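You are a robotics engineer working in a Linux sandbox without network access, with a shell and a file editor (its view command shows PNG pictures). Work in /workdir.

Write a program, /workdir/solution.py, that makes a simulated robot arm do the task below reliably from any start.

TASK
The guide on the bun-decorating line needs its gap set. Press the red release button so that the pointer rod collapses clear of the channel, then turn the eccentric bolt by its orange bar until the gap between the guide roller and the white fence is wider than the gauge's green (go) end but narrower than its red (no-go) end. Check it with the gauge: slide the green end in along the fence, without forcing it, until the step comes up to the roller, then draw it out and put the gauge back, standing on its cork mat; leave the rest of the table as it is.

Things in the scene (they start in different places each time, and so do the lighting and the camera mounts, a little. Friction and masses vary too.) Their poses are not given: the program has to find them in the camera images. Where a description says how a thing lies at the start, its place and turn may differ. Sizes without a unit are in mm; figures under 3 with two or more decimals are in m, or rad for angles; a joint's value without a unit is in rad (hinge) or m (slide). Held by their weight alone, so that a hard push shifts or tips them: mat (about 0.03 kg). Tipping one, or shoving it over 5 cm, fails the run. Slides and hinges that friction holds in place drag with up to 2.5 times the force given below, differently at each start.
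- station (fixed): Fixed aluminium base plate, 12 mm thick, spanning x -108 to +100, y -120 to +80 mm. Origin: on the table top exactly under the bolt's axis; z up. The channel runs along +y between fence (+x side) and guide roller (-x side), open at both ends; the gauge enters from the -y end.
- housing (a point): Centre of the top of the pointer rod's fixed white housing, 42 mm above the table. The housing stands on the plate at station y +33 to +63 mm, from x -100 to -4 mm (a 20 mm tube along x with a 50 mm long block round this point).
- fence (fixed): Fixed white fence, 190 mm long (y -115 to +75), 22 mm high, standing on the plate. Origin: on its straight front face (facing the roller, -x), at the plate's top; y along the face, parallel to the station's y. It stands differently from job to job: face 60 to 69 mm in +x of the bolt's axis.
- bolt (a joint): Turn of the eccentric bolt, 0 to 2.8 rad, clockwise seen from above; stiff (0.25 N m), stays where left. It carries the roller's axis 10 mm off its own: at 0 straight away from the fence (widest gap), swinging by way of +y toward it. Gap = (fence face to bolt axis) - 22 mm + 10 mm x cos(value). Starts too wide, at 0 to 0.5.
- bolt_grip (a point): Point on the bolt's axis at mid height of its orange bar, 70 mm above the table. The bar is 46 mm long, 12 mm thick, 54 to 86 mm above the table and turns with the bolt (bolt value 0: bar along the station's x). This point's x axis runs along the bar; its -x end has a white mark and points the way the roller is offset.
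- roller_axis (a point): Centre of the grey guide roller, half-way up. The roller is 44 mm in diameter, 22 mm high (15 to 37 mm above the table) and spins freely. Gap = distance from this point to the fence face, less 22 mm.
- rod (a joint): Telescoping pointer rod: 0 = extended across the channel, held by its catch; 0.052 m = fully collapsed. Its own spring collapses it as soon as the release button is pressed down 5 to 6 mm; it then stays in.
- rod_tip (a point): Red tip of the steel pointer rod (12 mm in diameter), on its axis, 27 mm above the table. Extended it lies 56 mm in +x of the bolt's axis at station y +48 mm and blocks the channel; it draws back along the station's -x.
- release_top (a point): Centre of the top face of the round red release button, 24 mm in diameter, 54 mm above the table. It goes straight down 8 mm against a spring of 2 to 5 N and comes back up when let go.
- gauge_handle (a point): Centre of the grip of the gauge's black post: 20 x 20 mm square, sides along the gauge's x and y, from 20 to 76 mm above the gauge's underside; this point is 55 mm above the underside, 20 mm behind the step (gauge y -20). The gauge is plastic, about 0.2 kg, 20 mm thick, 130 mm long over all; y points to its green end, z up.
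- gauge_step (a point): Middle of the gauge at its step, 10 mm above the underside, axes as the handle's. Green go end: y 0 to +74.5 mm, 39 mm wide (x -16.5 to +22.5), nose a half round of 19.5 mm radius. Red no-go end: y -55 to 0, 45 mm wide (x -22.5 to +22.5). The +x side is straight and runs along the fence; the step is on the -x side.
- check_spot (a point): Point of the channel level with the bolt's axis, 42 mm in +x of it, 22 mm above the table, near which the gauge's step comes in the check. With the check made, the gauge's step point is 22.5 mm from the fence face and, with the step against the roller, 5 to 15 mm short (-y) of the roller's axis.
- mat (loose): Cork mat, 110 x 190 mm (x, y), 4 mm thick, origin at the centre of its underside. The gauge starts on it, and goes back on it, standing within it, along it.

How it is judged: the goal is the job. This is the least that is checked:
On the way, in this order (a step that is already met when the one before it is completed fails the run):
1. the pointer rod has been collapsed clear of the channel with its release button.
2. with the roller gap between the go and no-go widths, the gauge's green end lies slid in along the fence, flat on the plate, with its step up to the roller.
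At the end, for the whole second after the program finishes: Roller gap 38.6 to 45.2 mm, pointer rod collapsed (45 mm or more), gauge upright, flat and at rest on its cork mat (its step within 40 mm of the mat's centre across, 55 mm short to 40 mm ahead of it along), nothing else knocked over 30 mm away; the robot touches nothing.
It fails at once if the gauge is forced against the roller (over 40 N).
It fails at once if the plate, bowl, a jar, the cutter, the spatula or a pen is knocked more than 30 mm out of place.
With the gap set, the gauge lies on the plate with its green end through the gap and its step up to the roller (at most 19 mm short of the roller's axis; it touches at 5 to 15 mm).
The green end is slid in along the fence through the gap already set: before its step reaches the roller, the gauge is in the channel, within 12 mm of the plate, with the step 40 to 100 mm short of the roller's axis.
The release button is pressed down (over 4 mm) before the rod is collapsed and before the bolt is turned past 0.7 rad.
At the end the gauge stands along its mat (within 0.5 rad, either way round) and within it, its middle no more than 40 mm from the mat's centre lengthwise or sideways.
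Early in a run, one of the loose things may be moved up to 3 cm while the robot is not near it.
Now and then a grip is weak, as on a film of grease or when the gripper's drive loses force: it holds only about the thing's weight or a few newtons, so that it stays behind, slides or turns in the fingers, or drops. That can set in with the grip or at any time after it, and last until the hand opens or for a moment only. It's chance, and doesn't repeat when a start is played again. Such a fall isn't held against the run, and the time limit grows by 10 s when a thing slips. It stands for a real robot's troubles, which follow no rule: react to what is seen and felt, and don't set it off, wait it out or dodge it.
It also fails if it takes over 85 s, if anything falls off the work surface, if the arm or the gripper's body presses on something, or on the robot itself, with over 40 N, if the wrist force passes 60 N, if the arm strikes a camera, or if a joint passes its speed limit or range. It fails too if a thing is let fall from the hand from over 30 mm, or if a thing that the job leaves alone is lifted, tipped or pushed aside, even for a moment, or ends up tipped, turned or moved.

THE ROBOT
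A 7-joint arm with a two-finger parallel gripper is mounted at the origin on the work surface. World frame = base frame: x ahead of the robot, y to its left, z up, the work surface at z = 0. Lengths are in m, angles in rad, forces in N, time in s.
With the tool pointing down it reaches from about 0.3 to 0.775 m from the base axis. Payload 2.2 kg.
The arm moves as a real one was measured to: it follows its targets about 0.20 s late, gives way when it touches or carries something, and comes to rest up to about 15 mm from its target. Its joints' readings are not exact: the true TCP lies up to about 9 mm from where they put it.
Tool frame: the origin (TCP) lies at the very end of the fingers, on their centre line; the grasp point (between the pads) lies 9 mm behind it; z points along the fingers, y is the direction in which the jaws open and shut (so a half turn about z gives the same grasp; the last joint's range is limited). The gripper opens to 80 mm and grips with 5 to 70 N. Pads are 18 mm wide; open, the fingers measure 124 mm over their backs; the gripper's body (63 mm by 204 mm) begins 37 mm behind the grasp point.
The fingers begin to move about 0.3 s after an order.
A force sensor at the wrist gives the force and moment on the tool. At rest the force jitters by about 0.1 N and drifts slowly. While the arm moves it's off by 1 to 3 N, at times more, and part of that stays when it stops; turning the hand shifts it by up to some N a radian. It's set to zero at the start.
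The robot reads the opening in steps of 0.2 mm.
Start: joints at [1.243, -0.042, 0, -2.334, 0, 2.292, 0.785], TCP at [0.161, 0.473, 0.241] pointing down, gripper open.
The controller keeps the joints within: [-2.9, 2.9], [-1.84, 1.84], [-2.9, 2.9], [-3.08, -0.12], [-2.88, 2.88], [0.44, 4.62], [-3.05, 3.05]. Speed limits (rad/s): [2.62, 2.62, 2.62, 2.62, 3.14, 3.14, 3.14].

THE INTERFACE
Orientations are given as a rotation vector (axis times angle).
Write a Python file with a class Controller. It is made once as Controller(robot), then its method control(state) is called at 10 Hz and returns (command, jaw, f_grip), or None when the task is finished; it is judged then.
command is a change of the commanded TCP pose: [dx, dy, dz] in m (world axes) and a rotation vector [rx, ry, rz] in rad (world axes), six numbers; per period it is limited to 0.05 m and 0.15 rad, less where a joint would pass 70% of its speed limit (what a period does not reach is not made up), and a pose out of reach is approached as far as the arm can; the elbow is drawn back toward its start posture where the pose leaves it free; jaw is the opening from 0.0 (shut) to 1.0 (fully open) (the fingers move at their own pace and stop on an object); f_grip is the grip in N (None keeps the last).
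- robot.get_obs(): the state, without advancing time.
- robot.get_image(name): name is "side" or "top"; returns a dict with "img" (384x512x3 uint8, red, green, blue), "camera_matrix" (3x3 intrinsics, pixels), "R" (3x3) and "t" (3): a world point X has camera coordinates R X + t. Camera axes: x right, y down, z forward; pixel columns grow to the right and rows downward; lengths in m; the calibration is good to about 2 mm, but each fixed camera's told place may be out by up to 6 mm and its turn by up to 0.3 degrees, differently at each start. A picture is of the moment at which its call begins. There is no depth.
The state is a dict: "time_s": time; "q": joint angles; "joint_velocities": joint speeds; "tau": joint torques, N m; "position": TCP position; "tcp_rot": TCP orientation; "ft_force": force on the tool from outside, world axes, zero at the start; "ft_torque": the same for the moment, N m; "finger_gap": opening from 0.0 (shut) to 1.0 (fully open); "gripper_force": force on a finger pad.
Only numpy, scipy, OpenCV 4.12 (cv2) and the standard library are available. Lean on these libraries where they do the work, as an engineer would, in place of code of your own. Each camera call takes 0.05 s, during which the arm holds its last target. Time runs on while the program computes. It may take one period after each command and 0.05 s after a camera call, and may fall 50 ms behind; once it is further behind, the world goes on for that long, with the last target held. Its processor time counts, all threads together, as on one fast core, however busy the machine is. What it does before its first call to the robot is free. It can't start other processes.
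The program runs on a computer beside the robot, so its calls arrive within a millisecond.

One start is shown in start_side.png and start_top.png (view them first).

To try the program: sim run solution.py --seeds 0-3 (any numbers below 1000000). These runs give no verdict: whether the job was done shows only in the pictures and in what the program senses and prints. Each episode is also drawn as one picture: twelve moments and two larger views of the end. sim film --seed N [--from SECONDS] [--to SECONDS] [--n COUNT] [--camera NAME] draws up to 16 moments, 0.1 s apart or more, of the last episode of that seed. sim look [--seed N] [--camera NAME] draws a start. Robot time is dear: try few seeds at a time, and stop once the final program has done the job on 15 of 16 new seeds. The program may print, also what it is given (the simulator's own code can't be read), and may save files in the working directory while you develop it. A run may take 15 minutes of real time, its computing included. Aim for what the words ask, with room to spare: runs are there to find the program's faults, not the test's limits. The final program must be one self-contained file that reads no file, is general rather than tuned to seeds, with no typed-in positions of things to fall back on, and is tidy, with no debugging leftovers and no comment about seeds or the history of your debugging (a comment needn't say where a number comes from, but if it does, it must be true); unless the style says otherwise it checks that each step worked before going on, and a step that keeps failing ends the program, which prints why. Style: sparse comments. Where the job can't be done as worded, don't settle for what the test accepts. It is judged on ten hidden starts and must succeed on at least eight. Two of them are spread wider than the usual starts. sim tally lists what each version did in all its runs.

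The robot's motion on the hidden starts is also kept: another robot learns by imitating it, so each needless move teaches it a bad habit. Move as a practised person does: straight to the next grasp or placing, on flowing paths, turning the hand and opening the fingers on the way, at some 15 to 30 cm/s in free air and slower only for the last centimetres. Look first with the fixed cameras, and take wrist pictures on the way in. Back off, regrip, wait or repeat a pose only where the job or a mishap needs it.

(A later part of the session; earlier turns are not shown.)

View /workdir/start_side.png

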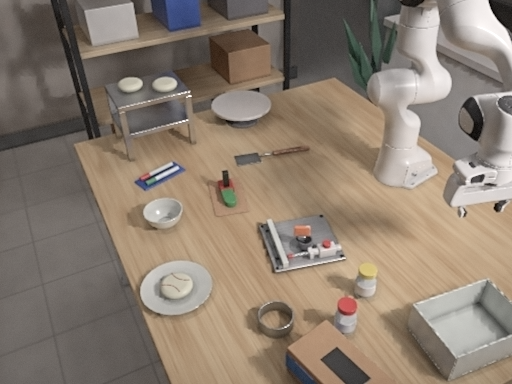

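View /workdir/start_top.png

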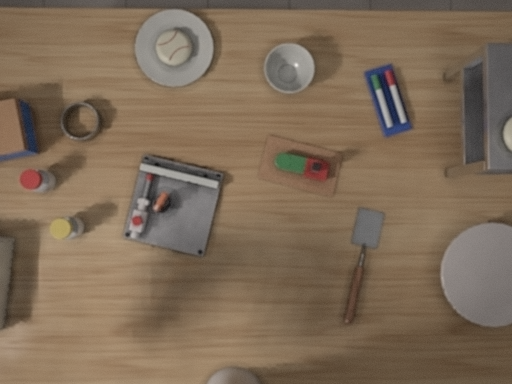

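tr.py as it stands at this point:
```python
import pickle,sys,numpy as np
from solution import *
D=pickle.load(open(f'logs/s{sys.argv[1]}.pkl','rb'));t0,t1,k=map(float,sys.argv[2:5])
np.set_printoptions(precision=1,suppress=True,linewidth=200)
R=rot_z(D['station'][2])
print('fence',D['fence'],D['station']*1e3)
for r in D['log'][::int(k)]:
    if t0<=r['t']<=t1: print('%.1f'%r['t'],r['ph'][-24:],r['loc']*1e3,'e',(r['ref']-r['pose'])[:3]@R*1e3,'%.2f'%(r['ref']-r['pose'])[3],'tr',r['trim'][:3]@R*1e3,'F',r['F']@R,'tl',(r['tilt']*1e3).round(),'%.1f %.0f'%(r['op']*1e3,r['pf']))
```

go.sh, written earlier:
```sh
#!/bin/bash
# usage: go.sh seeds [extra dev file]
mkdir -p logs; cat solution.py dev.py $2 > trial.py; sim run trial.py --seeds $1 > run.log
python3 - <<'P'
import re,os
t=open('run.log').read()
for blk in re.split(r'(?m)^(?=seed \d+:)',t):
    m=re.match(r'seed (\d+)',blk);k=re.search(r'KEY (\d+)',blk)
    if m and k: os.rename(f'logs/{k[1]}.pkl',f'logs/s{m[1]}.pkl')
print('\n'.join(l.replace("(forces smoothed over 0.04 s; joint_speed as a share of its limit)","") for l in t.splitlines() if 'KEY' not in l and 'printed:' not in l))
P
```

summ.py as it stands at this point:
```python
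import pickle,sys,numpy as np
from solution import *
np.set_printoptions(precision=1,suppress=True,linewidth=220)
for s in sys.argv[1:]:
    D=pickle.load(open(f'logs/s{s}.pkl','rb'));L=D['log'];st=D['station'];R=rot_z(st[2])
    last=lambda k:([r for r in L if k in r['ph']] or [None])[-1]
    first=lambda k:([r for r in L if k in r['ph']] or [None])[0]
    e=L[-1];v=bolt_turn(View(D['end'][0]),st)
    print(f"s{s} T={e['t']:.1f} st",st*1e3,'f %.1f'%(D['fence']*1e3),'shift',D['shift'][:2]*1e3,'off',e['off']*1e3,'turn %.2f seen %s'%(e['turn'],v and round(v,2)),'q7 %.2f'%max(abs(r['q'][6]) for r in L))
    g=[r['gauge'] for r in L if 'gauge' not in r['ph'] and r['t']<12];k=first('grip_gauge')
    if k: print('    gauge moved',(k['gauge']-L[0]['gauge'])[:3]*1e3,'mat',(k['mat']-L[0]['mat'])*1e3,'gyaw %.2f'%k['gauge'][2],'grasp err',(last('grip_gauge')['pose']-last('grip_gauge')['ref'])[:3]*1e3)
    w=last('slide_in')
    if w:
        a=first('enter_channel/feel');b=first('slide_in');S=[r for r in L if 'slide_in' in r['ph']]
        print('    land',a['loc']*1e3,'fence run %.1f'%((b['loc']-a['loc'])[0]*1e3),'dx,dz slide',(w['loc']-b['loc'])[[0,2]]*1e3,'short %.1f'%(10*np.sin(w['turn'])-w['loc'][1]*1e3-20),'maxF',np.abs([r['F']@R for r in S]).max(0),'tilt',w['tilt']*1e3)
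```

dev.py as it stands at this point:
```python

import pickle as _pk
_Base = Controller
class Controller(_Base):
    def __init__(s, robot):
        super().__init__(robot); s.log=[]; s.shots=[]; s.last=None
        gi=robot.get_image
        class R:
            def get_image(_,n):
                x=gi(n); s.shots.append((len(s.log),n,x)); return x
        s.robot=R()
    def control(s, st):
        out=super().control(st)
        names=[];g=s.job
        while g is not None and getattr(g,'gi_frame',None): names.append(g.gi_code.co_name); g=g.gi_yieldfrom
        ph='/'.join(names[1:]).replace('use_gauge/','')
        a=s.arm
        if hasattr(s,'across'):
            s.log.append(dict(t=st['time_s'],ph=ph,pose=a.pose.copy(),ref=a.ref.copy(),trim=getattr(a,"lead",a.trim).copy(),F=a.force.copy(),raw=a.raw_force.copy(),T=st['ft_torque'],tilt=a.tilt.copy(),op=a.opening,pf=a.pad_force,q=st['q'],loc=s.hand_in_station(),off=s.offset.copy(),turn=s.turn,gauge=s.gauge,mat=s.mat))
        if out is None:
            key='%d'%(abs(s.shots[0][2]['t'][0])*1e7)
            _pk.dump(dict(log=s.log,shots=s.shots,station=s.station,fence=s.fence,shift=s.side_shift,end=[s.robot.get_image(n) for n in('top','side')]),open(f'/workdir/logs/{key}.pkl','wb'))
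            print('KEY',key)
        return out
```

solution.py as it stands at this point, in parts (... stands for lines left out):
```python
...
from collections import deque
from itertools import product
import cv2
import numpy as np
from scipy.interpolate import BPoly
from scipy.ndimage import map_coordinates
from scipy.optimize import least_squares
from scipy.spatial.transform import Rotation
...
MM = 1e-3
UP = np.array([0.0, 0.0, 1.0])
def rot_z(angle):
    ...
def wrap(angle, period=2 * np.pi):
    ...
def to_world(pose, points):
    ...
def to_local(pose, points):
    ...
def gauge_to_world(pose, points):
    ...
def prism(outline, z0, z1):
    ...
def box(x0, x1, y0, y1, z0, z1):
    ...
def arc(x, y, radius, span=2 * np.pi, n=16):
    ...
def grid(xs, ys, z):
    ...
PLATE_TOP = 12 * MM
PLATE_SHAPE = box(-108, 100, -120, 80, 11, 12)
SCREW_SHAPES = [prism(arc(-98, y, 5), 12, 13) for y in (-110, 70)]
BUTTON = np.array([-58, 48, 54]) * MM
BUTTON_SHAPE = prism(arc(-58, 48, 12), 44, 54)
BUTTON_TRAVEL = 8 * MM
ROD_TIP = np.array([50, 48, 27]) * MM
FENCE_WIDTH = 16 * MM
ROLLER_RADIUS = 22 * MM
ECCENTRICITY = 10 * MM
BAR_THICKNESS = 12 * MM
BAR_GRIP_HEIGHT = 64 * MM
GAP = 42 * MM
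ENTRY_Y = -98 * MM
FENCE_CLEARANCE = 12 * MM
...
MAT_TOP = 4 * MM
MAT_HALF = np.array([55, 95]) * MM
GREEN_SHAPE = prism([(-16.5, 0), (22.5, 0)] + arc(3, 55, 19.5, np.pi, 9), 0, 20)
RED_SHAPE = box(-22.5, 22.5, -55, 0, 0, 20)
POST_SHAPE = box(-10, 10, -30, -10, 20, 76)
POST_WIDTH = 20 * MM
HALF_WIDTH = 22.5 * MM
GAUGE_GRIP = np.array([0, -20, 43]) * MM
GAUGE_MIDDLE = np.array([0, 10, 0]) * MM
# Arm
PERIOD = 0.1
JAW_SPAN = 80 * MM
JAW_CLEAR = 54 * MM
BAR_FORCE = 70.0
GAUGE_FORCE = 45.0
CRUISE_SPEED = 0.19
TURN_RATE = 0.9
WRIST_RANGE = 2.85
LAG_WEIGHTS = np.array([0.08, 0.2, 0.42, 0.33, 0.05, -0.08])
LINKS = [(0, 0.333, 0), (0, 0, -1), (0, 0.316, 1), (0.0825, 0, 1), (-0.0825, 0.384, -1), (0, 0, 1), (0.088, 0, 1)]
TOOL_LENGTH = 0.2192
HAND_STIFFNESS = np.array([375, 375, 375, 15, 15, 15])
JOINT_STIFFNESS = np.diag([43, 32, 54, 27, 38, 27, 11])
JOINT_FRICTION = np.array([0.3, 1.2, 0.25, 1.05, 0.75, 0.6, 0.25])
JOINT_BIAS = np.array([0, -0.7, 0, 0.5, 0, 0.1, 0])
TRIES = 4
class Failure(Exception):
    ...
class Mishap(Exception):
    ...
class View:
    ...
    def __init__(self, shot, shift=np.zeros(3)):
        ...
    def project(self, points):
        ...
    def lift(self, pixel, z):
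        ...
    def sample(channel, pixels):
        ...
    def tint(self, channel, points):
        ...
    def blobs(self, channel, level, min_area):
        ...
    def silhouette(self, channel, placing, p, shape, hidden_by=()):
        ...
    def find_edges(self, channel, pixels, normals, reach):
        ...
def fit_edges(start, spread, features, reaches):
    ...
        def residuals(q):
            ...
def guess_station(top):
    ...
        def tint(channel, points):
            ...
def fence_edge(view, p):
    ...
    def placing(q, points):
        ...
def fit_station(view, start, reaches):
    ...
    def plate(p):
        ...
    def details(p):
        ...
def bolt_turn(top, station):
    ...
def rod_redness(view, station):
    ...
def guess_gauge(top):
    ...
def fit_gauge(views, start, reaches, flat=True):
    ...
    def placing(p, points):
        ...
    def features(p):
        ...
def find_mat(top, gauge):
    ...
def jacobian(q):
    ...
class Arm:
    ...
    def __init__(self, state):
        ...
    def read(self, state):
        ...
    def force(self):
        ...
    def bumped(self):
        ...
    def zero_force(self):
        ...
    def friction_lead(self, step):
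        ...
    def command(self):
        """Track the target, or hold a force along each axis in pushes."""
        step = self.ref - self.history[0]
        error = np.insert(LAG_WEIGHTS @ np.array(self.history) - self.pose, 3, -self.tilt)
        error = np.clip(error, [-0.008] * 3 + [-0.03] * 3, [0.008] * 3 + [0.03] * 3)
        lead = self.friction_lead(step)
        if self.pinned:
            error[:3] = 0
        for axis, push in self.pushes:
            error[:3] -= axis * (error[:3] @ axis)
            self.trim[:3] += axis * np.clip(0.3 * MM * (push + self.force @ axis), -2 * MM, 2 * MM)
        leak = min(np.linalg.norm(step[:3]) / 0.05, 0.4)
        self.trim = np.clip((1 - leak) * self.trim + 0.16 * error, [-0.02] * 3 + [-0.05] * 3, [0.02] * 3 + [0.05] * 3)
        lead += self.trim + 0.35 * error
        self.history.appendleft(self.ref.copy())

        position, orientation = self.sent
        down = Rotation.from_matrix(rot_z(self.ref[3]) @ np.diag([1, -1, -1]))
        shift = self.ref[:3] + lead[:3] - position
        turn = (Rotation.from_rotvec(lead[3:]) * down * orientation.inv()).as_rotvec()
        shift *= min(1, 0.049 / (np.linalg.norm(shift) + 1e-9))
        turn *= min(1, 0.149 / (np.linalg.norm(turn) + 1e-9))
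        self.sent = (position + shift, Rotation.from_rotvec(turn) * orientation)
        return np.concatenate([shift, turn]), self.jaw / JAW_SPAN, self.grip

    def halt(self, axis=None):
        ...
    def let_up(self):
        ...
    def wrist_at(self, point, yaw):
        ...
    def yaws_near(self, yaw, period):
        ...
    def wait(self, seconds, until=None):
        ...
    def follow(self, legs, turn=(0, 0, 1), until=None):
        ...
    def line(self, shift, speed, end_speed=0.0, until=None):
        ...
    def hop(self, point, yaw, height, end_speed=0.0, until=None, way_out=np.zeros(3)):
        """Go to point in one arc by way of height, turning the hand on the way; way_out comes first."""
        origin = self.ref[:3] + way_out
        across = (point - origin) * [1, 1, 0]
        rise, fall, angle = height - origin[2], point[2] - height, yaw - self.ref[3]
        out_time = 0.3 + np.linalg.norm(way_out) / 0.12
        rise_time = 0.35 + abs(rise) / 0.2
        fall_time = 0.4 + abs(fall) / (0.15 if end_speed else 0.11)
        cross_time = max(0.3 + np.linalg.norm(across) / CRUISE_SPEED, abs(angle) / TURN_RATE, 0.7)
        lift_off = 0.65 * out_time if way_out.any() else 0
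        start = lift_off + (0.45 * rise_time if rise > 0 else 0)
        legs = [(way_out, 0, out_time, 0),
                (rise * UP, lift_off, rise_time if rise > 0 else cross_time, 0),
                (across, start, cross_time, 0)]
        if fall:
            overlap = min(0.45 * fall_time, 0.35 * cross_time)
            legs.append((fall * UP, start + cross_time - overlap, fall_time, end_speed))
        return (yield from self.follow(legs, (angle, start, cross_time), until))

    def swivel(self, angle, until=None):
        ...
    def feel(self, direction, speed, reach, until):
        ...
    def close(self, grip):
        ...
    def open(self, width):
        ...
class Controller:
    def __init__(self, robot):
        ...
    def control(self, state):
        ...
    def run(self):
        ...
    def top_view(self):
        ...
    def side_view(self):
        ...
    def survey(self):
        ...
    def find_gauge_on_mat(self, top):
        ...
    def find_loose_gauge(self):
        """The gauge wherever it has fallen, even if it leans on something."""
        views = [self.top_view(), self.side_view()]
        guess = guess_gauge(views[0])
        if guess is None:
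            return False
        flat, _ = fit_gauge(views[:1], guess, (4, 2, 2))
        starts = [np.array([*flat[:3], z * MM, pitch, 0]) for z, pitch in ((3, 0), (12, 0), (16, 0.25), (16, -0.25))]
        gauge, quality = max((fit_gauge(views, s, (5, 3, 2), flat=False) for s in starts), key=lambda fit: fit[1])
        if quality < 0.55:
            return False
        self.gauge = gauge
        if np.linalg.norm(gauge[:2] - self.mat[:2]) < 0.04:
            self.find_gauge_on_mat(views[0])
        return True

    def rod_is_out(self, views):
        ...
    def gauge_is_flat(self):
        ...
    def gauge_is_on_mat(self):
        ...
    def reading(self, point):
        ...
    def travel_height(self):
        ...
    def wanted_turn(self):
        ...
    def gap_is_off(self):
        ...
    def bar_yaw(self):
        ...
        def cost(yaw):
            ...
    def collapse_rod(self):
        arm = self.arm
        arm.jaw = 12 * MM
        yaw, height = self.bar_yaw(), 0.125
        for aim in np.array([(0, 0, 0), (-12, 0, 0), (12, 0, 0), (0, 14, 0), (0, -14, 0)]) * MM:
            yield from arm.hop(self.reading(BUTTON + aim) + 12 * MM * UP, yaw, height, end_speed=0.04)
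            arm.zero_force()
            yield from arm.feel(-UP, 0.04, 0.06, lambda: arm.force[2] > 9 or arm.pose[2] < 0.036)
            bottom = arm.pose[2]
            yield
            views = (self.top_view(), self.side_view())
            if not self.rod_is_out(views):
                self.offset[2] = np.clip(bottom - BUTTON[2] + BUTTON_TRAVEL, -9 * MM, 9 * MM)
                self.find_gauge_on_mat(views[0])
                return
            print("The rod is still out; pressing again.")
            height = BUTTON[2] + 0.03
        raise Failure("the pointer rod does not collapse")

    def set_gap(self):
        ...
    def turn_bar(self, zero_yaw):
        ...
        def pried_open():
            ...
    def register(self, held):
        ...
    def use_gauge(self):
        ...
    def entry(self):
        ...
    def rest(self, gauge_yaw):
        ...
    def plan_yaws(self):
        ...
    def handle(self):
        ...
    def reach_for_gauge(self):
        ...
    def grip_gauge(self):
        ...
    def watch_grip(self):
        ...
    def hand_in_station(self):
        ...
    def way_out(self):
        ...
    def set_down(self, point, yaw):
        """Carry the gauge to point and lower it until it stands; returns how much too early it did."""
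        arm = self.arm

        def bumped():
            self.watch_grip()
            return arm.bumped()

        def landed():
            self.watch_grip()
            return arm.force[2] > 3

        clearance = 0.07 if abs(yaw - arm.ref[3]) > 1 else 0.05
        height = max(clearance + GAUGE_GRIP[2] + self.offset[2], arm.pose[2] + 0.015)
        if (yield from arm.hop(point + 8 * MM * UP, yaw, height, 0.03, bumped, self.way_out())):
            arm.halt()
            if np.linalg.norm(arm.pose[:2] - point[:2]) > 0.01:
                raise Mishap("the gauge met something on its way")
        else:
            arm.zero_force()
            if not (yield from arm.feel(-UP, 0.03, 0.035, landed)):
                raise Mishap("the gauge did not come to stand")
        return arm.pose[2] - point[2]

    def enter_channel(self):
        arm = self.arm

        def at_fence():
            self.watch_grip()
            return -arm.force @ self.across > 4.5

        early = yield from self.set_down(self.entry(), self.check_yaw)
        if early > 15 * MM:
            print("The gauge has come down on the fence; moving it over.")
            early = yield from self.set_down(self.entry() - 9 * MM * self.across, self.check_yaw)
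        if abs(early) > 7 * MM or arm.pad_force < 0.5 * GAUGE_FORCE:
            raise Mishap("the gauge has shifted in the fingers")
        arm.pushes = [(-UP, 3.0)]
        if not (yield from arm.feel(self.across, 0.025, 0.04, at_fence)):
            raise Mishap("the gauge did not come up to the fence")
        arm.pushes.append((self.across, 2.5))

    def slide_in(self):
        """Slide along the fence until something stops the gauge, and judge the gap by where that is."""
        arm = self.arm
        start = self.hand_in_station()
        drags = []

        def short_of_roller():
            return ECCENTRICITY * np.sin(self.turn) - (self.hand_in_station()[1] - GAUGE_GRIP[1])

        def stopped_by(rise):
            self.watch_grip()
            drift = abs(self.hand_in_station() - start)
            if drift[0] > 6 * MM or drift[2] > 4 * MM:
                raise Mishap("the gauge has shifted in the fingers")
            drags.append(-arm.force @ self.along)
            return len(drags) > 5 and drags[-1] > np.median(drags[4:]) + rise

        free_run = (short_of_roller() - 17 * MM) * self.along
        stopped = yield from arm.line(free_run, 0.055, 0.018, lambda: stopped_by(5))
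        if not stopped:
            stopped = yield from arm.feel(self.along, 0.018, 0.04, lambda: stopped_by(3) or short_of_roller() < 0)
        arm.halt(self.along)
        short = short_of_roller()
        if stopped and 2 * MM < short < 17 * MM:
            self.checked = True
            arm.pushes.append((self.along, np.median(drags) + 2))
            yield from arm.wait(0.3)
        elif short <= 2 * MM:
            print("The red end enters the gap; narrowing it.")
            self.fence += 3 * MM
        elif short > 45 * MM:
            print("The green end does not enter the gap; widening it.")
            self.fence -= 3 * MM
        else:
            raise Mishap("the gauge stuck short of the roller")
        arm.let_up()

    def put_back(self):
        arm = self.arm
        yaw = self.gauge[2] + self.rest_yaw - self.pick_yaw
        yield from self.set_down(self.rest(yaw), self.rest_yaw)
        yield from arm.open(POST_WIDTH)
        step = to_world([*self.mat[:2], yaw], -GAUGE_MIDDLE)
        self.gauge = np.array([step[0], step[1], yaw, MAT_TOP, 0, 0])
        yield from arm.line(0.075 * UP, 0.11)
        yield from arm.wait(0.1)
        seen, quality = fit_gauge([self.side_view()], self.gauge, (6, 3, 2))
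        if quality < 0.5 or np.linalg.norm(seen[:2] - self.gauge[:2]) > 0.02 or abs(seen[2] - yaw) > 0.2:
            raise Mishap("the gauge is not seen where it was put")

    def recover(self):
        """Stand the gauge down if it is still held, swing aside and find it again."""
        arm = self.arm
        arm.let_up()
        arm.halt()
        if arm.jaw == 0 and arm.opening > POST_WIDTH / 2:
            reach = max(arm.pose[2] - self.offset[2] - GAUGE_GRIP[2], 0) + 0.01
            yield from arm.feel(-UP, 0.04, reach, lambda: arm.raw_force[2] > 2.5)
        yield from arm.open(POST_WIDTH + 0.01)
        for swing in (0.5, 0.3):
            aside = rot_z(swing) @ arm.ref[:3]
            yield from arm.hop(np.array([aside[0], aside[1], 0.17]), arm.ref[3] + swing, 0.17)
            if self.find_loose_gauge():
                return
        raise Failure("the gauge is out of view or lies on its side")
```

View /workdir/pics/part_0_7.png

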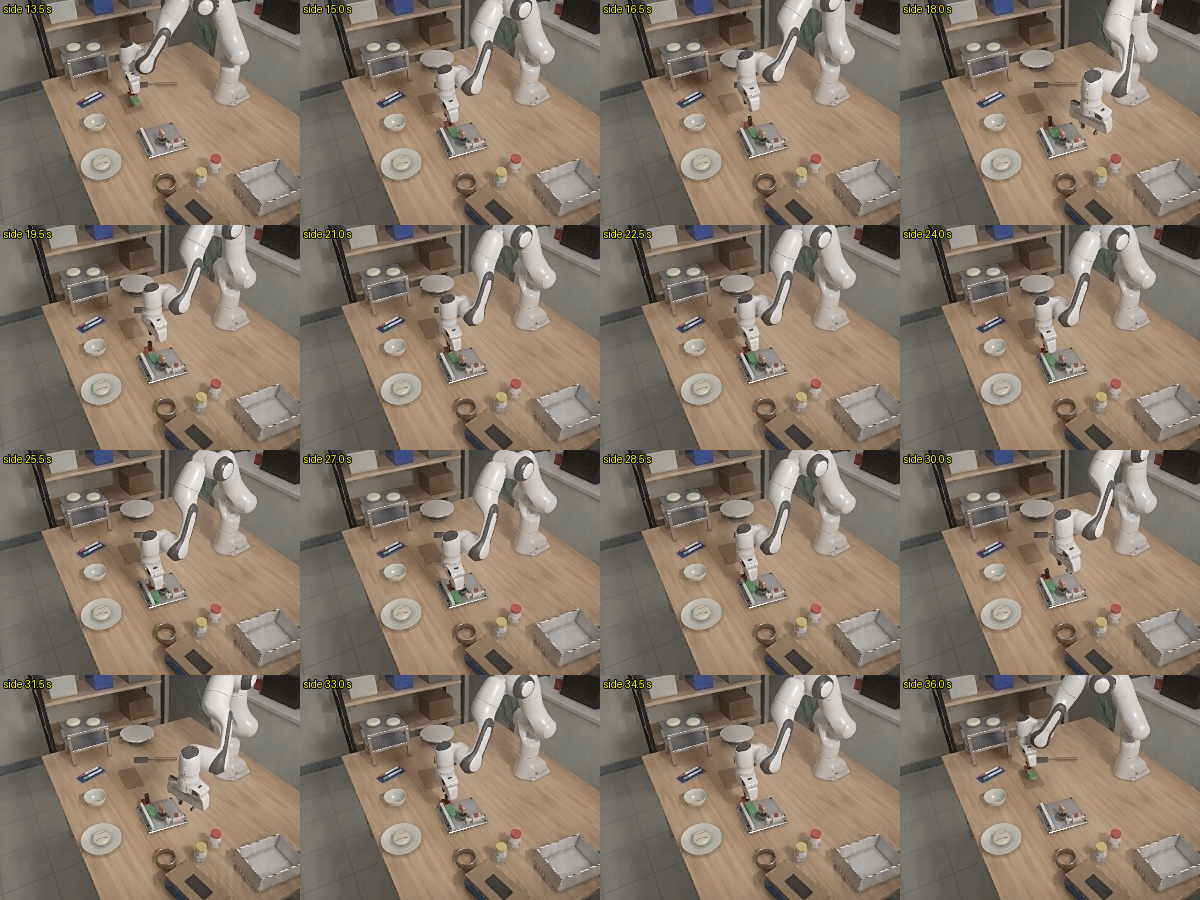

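```bash
cd /workdir; python3 - <<'E'
t=open('solution.py').read()
def rep(a,b):
    global t
    assert t.count(a)==1,(t.count(a),a)
    t=t.replace(a,b)
def between(a,b,new):
    global t
    i=t.index(a);j=t.index(b,i) if b else len(t)
    t=t[:i]+new+t[j:]
rep("error[:3] -= axis * (error[:3] @ axis)\n","error[:3] -= axis * min(error[:3] @ axis, 0)\n")
rep("np.clip(0.3 * MM * (push + self.force @ axis), -2 * MM, 2 * MM)","np.clip(0.2 * (push + self.force @ axis), -0.6, 1) * MM")
rep("abs(angle) / TURN_RATE, 0.7)","0.5 + abs(angle) / TURN_RATE, 0.7)")
rep("(angle, start, cross_time), until","(angle, start + 0.25, cross_time - 0.5), until")
rep("""            yield from arm.feel(-UP, 0.04, reach, lambda: arm.raw_force[2] > 2.5)
""","""            arm.zero_force()
            yield from arm.feel(-UP, 0.04, reach, lambda: arm.force[2] > 4)
""")
rep("""        self.gauge = gauge
        if np.linalg.norm""","""        self.gauge = gauge
        if self.gauge_is_flat():
            middle = to_local(self.station, to_world(gauge, GAUGE_MIDDLE))[:2]
            on_plate = np.all((middle > PLATE_SHAPE.min(0)[:2]) & (middle < PLATE_SHAPE.max(0)[:2]))
            self.gauge[3] = PLATE_TOP if on_plate else MAT_TOP / 2
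        if np.linalg.norm""")
between("    def enter_channel","    def put_back",'''    def enter_channel(self):
        early = yield from self.set_down(self.entry(), self.check_yaw)
        if early > 15 * MM:
            print("The gauge stands too high, perhaps on the fence; moving it over.")
            early = yield from self.set_down(self.entry() - 9 * MM * self.across, self.check_yaw)
        if abs(early) > 7 * MM or self.arm.pad_force < 0.5 * GAUGE_FORCE:
            raise Mishap("the gauge has shifted in the fingers")

    def short_of_roller(self, hand):
        step_y = to_local(self.station, hand[:3] - self.offset)[1] - GAUGE_GRIP[1]
        return ECCENTRICITY * np.sin(self.turn) - step_y

    def slide_in(self):
        """Ease up to the fence and slide along it until the gauge is stopped or its step passes the roller."""
        arm = self.arm
        arm.pushes = [(-UP, 3.0)]
        start, on_fence, speed, drags = self.hand_in_station(), False, 0.0, []
        for _ in range(80):
            room = self.short_of_roller(arm.ref) - (0.014 if on_fence else 0.075)
            speed = min(np.clip(3 * room, CREEP_SPEED * on_fence, SLIDE_SPEED), speed + 0.015)
            arm.ref[:3] += PERIOD * (speed * self.along + (0 if on_fence else 0.03) * self.across)
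            yield
            self.watch_grip()
            moved = self.hand_in_station() - start
            if moved[0] > (4 * MM if on_fence else 30 * MM) or abs(moved[2]) > 4 * MM:
                raise Mishap("the gauge has shifted in the fingers")
            if not on_fence and moved[0] > MM and -arm.force @ self.across > 4:
                on_fence, start[0] = True, start[0] + moved[0]
                arm.halt(self.across)
                arm.pushes.append((self.across, 3.0))
            short = self.short_of_roller(arm.pose)
            drags.append(-arm.force @ self.along)
            if short < 0 or drags[-1] > np.median(drags) + (3 if short < 0.02 else 6):
                break
        arm.halt(self.along)
        if 2 * MM < short < 17 * MM:
            self.checked = True
            arm.pushes.append((self.along, np.median(drags) + 2))
            yield from arm.wait(0.3)
        elif short <= 2 * MM:
            print("The red end enters the gap; narrowing it.")
            self.fence += 3 * MM
        elif on_fence and 45 * MM < short < 80 * MM:
            print("The green end does not enter the gap; widening it.")
            self.fence -= 3 * MM
        else:
            raise Mishap("the gauge stuck short of the roller")
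        arm.let_up()

''')
rep("TURN_RATE = 0.9\n","SLIDE_SPEED = 0.07\nCREEP_SPEED = 0.018\nTURN_RATE = 0.9\n")
open('solution.py','w').write(t)
t=open('summ.py').read()
t=t.replace("a=first('enter_channel/feel');b=first('slide_in');S=","a=b=first('slide_in');S=").replace("'fence run %.1f'%((b['loc']-a['loc'])[0]*1e3),","")
open('summ.py','w').write(t)
E
sed -i 's/trim=getattr(a,"lead",a.trim).copy()/trim=a.trim.copy()/' dev.py
./go.sh 20-23; python3 summ.py 20 21 22 23; python3 tr.py 20 14 20 1 | cut -c1-150
```

```text
seed 20: ran (26.61 s, 0.06 s of it while the program computed)
  peaks : {'wrist_N': 21.86, 'joint_speed': 0.62}
    Done: gap set and checked, gauge back on its mat.
seed 21: ran (26.41 s, 0.06 s of it while the program computed)
  peaks : {'wrist_N': 19.95, 'joint_speed': 0.65}
    Done: gap set and checked, gauge back on its mat.
seed 22: ran (25.01 s, 0.06 s of it while the program computed)
  peaks : {'wrist_N': 20.55, 'joint_speed': 0.53}
    Done: gap set and checked, gauge back on its mat.
seed 23: ran (25.62 s, 0.07 s of it while the program computed)
  peaks : {'wrist_N': 19.34, 'joint_speed': 0.58}
    Done: gap set and checked, gauge back on its mat.
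seed 20 drawn, picture: /workdir/pics/film_31_20.png
seed 21 drawn, picture: /workdir/pics/film_31_21.png
seed 22 drawn, picture: /workdir/pics/film_31_22.png
seed 23 drawn, picture: /workdir/pics/film_31_23.png
4 run
s20 T=25.2 st [457.2 129.9  11.8] f 64.0 shift [7.4 2.6] off [6.2 3.4 3.1] turn 1.55 seen 1.51 q7 1.75
    gauge moved [-0.2 -0.5 -1.5] mat [ -0.3  -0.2 -31.5] gyaw -0.03 grasp err [ 1.7 -2.5 -0. ]
    land [  33.7 -118.    54.9] dx,dz slide [15.   0.6] short 10.7 maxF [5.6 4.9 6.4] tilt [-1.5  1.9]
s21 T=25.0 st [ 483.2  167.  -207.6] f 65.2 shift [-7.1 -0.6] off [-0.  -7.9  3.5] turn 1.69 seen 1.66 q7 1.78
    gauge moved [0.  0.1 2.7] mat [ -9.1  -1.3 -87.3] gyaw 0.16 grasp err [ 2.4 -1.4  0.3]
    land [  35.1 -118.    54.8] dx,dz slide [15.   0.9] short 9.8 maxF [5.7 5.5 6.4] tilt [-2.   6.8]
s22 T=23.6 st [438.6 138.5  73.6] f 63.9 shift [-1.6  2.8] off [5.9 0.7 2.9] turn 1.55 seen 1.52 q7 2.51
    gauge moved [-0.2 -0.1 -4.4] mat [ 1.8 -0.7 -4.4] gyaw -0.19 grasp err [ 1.9 -0.6 -2.1]
    land [  33.1 -118.4   51.5] dx,dz slide [12.   0.6] short 9.9 maxF [5.  5.  8.6] tilt [-2.5  3. ]
s23 T=24.2 st [ 529.3  126.9 -198.9] f 65.5 shift [-0.9  1. ] off [4.6 2.2 3.8] turn 1.71 seen 1.68 q7 1.74
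    gauge moved [-0.1  0.1 -1.6] mat [ 1.7 -0.7 28.4] gyaw -0.12 grasp err [ 2.5 -1.5 -1.3]
    land [  34.9 -118.2   54.8] dx,dz slide [13.1  0.6] short 9.7 maxF [5.6 5.7 6.4] tilt [-1.5  6.6]
fence 0.06395197898938677 [457.2 129.9  11.8]
14.1 nnel/set_down/hop/follow [  12.2 -467.9   91. ] e [ 4.1 60.6  2. ] 0.01 tr [-0.3  0.3  0.8] F [ 0.4 -1.1 -3.4] tl [5. 4.] 19.5 45
14.2 nnel/set_down/hop/follow [  14.1 -449.9   87.8] e [ 3.7 70.1  5.2] 0.01 tr [-0.2  0.2  1.3] F [-0.5 -0.7 -3. ] tl [4. 7.] 19.5 45
14.3 nnel/set_down/hop/follow [  17.4 -428.1   85.7] e [ 2.  77.9  7.3] 0.01 tr [-0.5  0.2  2. ] F [-0.2 -0.5 -3.3] tl [2. 6.] 19.5 45
14.4 nnel/set_down/hop/follow [  21.  -402.5   85.6] e [ 0.1 82.9  7.4] 0.01 tr [-1.   0.1  2.4] F [ 1.  -0.3 -3.5] tl [1. 5.] 19.5 45
14.5 nnel/set_down/hop/follow [  23.6 -373.7   86.9] e [-0.9 85.1  6.1] 0.01 tr [-1.5 -0.1  2.4] F [ 1.2 -0.6 -1.6] tl [0. 4.] 19.5 45
14.6 nnel/set_down/hop/follow [  25.1 -343.    88.8] e [-0.7 84.7  4.2] 0.00 tr [-1.8 -0.4  2.1] F [ 0.5 -0.6 -2.8] tl [1. 4.] 19.5 45
14.7 nnel/set_down/hop/follow [  25.5 -311.4   90.3] e [ 0.5 81.9  2.7] 0.00 tr [-1.7 -0.8  1.7] F [ 0.8 -0.2 -2.2] tl [1. 3.] 19.5 45
14.8 nnel/set_down/hop/follow [  25.2 -280.2   90.9] e [ 2.1 77.   2.1] 0.00 tr [-1.4 -1.   1.4] F [ 1.  -0.6 -2.5] tl [1. 4.] 19.5 45
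14.9 nnel/set_down/hop/follow [  25.  -250.1   90.9] e [ 3.6 70.3  2.1] 0.00 tr [-0.9 -1.2  1.1] F [-0.3  0.4 -2.2] tl [1. 4.] 19.5 45
15.0 nnel/set_down/hop/follow [  25.2 -221.9   90.6] e [ 4.5 62.   2.4] 0.00 tr [-0.4 -1.3  1.1] F [ 0.3  0.1 -2.1] tl [1. 3.] 19.5 45
15.1 nnel/set_down/hop/follow [  25.9 -196.4   90.4] e [ 4.7 52.3  2.6] 0.00 tr [ 0.  -1.4  1.1] F [ 1.   0.3 -2.2] tl [0. 3.] 19.5 45
15.2 nnel/set_down/hop/follow [  26.9 -174.    90.5] e [ 4.3 41.8  2.5] -0.00 tr [ 0.3 -1.5  1.3] F [-0.2 -0.1 -2.5] tl [0. 3.] 19.5 45
15.3 nnel/set_down/hop/follow [  27.9 -155.5   90.8] e [ 3.7 31.1  2.2] -0.00 tr [ 0.6 -1.6  1.4] F [ 1.2  0.2 -3.5] tl [0. 2.] 19.5 45
15.4 nnel/set_down/hop/follow [  28.7 -140.8   91. ] e [ 3.2 20.9  1.6] -0.00 tr [ 0.8 -1.7  1.6] F [ 0.4  0.8 -2.1] tl [1. 2.] 19.5 45
15.5 nnel/set_down/hop/follow [  28.8 -130.4   91.1] e [ 3.1 12.1 -1.4] -0.00 tr [ 1.2 -1.8  1.8] F [ 0.4  0.7 -2.3] tl [1. 2.] 19.5 45
15.6 nnel/set_down/hop/follow [  28.8 -123.9   91.1] e [ 3.1  5.9 -7.8] -0.00 tr [ 1.5 -1.5  1.8] F [ 0.5  1.  -3. ] tl [0. 1.] 19.5 45
15.7 nnel/set_down/hop/follow [  28.7 -120.7   90.5] e [  3.3   2.7 -15. ] -0.00 tr [ 1.8 -1.1  1.7] F [ 0.8  0.1 -2.5] tl [0. 2.] 19.5 45
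15.8 nnel/set_down/hop/follow [  28.4 -119.6   87.3] e [  3.6   1.6 -18.4] -0.00 tr [ 2.1 -0.7  1.6] F [ 0.1 -0.2 -2.1] tl [0. 3.] 19.5 45
15.9 nnel/set_down/hop/follow [  28.6 -119.3   81.6] e [  3.3   1.3 -16.7] 0.00 tr [ 2.5 -0.4  1.6] F [ 0.3  0.2 -2.4] tl [1. 4.] 19.5 45
16.0 nnel/set_down/hop/follow [  29.6 -118.9   74.3] e [  2.4   0.9 -10. ] -0.00 tr [ 2.8 -0.2  1.7] F [ 0.8 -0.1 -2.8] tl [1. 5.] 19.5 45
16.1 er_channel/set_down/feel [  30.8 -118.3   67.1] e [ 1.2  0.3 -5.8] -0.00 tr [ 2.8 -0.1  1.9] F [0. 0. 0.] tl [2. 7.] 19.5 45
16.2 er_channel/set_down/feel [  31.9 -117.9   61.8] e [ 0.1 -0.1 -3.5] -0.00 tr [ 2.7 -0.1  2.3] F [ 0.9 -0.2 -0.5] tl [3. 8.] 19.5 45
16.3 er_channel/set_down/feel [  32.7 -117.8   58.7] e [-0.8 -0.2 -3.5] -0.00 tr [ 2.4 -0.2  2.8] F [ 0.9 -0.5  0.2] tl [3. 7.] 19.5 45
16.4 er_channel/set_down/feel [  33.1 -118.    56.8] e [-1.1  0.  -4.5] -0.00 tr [ 2.1 -0.2  3.2] F [ 0.5 -0.7  0.5] tl [2. 5.] 19.5 45
16.5 er_channel/set_down/feel [  33.1 -118.    55.1] e [-1.1  0.  -5.9] -0.00 tr [ 1.8 -0.1  3.5] F [ 0.2 -1.   1.2] tl [2. 4.] 19.5 45
16.6 slide_in [  33.7 -118.    54.9] e [1.3 1.5 0. ] -0.00 tr [ 1.4 -0.1  0.3] F [-0.2 -0.8  4.5] tl [2. 1.] 19.5 45
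16.7 slide_in [  34.2 -118.    54.8] e [3.8 4.5 0.1] -0.00 tr [ 0.9 -0.1  0.8] F [-0.2 -0.5  5.8] tl [ 2. -1.] 19.5 45
16.8 slide_in [  34.6 -117.8   54.9] e [6.3 8.8 0. ] -0.00 tr [ 0.6 -0.   0.7] F [-0.1 -0.8  3.4] tl [ 2. -2.] 19.5 45
16.9 slide_in [  36.3 -116.5   54.9] e [ 7.7 13.5  0. ] -0.00 tr [0.3 0.1 0.6] F [-0.2 -1.6  2.9] tl [ 2. -3.] 19.5 45
17.0 slide_in [  38.7 -113.5   54.9] e [ 8.3 15.9 -0. ] -0.00 tr [0.2 0.2 0.5] F [ 0.7 -1.8  2.7] tl [ 1. -3.] 19.5 45
17.1 slide_in [  41.6 -108.5   55. ] e [ 8.4 14.7 -0.1] -0.00 tr [0.2 0.3 0.5] F [ 0.3 -1.4  3.3] tl [ 1. -2.] 19.5 45
17.2 slide_in [  44.6 -102.5   55. ] e [ 8.3 11.3 -0.1] -0.00 tr [0.1 0.2 0.5] F [ 0.3 -0.8  3.3] tl [ 1. -1.] 19.5 45
17.3 slide_in [ 47.8 -96.7  55. ] e [ 8.2  7.3 -0.1] -0.00 tr [0.1 0.1 0.4] F [ 0.7 -0.8  2.9] tl [ 1. -1.] 19.5 45
17.4 slide_in [ 48.3 -93.7  55.2] e [10.7  5.7 -0.3] -0.00 tr [0.4 0.1 0.8] F [-3.1 -2.4  5.6] tl [0. 6.] 19.5 45
17.5 slide_in [ 48.6 -92.9  55.4] e [-0.   7.6 -0.5] 0.00 tr [-0.3  0.9  1.3] F [-4.5 -2.6  6. ] tl [-0. 12.] 19.5 45
17.6 slide_in [ 48.8 -92.8  55.5] e [-0.2 11.9 -0.6] 0.00 tr [-0.7  1.6  1.6] F [-5.6 -3.1  6.4] tl [-1. 17.] 19.5 45
17.7 slide_in [ 48.7 -91.6  55.4] e [-0.  16.5 -0.5] 0.00 tr [-0.7  2.2  1.9] F [-3.2 -3.   6. ] tl [-1. 17.] 19.5 45
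17.8 slide_in [ 48.4 -87.2  55.4] e [ 0.3 19.1 -0.5] 0.00 tr [0.  2.3 1.7] F [ 0.3 -2.2  3.9] tl [-2. 17.] 19.5 45
17.9 slide_in [ 48.2 -79.9  55.5] e [ 0.5 18.8 -0.7] -0.00 tr [0.8 2.  1.1] F [ 1.2 -1.   1.7] tl [-2. 15.] 19.5 45
18.0 slide_in [ 47.9 -71.6  55.4] e [ 0.8 17.4 -0.6] -0.00 tr [1.5 1.3 0.9] F [ 1.1 -0.8  3. ] tl [-1. 12.] 19.5 45
18.1 slide_in [ 47.8 -64.3  55.4] e [ 0.8 17.1 -0.5] -0.00 tr [2.  0.7 0.6] F [ 0.4 -1.   2.8] tl [-1. 11.] 19.5 45
18.2 slide_in [ 48.2 -58.5  55.4] e [ 0.4 18.3 -0.5] -0.00 tr [2.2 0.3 0.5] F [-0.6 -1.3  3.4] tl [-1.  9.] 19.5 45
18.3 slide_in [ 48.4 -54.   55.4] e [ 0.3 18.6 -0.5] 0.00 tr [2.4 0.5 0.6] F [-0.8 -1.6  3.9] tl [-1.  9.] 19.5 45
18.4 slide_in [ 48.4 -49.   55.4] e [ 0.2 17.1 -0.5] 0.00 tr [2.7 0.9 0.6] F [-0.7 -1.5  4. ] tl [-1.  8.] 19.5 45
18.5 slide_in [ 48.4 -43.   55.4] e [ 0.2 13.4 -0.5] 0.00 tr [3.  1.4 0.7] F [-0.9 -2.   4.2] tl [-1.  7.] 19.5 45
18.6 slide_in [ 48.4 -36.9  55.3] e [ 0.2  9.2 -0.5] 0.00 tr [3.3 1.6 0.9] F [-1.3 -1.   4.3] tl [-1.  6.] 19.5 45
18.7 slide_in [ 48.5 -32.1  55.4] e [ 0.2  6.2 -0.5] 0.00 tr [3.5 1.7 1. ] F [-1.3 -1.6  4.2] tl [-0.  5.] 19.5 45
18.8 slide_in [ 48.5 -29.3  55.4] e [ 0.1  5.1 -0.5] 0.00 tr [3.6 1.6 1.1] F [-1.8 -1.7  4. ] tl [-0.  4.] 19.5 45
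18.9 slide_in [ 48.6 -28.1  55.4] e [ 0.1  5.7 -0.5] 0.00 tr [3.7 1.7 1.2] F [-1.8 -1.8  4.2] tl [-0.  4.] 19.5 45
19.0 slide_in [ 48.6 -27.4  55.4] e [ 0.   6.9 -0.5] 0.00 tr [3.8 1.9 1.3] F [-1.8 -2.   4.1] tl [-0.  4.] 19.5 45
19.1 slide_in [ 48.6 -26.3  55.4] e [ 0.   7.6 -0.5] 0.00 tr [3.9 2.3 1.4] F [-2.  -2.1  4.2] tl [-0.  4.] 19.5 45
19.2 slide_in [ 48.6 -24.3  55.4] e [ 0.   7.4 -0.5] 0.00 tr [4.  2.5 1.5] F [-1.7 -2.3  4.3] tl [-0.  3.] 19.5 45
19.3 slide_in [ 48.6 -21.6  55.4] e [ 0.   6.5 -0.5] 0.00 tr [4.1 2.7 1.6] F [-1.7 -2.4  4.2] tl [0. 3.] 19.5 45
19.4 slide_in [ 48.6 -20.6  55.5] e [-0.   7.2 -0.6] 0.00 tr [4.  2.9 2. ] F [-3.1 -4.2  5.7] tl [-1.  2.] 19.5 45
19.5 slide_in/wait [ 48.6 -20.6  55.4] e [ 0.   0.  -0.6] 0.00 tr [ 3.9 -0.2  2.5] F [-3.2 -4.9  6.2] tl [-1.  2.] 19.5 45
19.6 slide_in/wait [ 48.7 -20.6  55.5] e [-0.   0.1 -0.6] 0.00 tr [ 3.9 -0.4  2.9] F [-3.3 -4.4  5.7] tl [-1.  2.] 19.5 45
19.7 slide_in/wait [ 48.7 -20.7  55.5] e [-0.1  0.2 -0.6] 0.00 tr [3.7 0.1 3.3] F [-3.8 -1.4  5.5] tl [-1.  2.] 19.5 45
19.8 back/set_down/hop/follow [ 48.7 -20.7  55.4] e [-0.  -0.6  0. ] 0.00 tr [-0. -0.  0.] F [-3.7 -1.3  5.6] tl [-2.  2.] 19.5 45
19.9 back/set_down/hop/follow [ 48.7 -20.7  55.5] e [-0.  -4.3  0.1] 0.00 tr [-0. -0. -0.] F [-3.8 -1.5  5.4] tl [-2.  2.] 19.5 45
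20.0 back/set_down/hop/follow [ 48.6 -20.8  55.4] e [ -0.  -12.2   0.3] 0.00 tr [ 0.  -0.1  0. ] F [-2.4 -1.   6.3] tl [-2.  2.] 19.5 45
```

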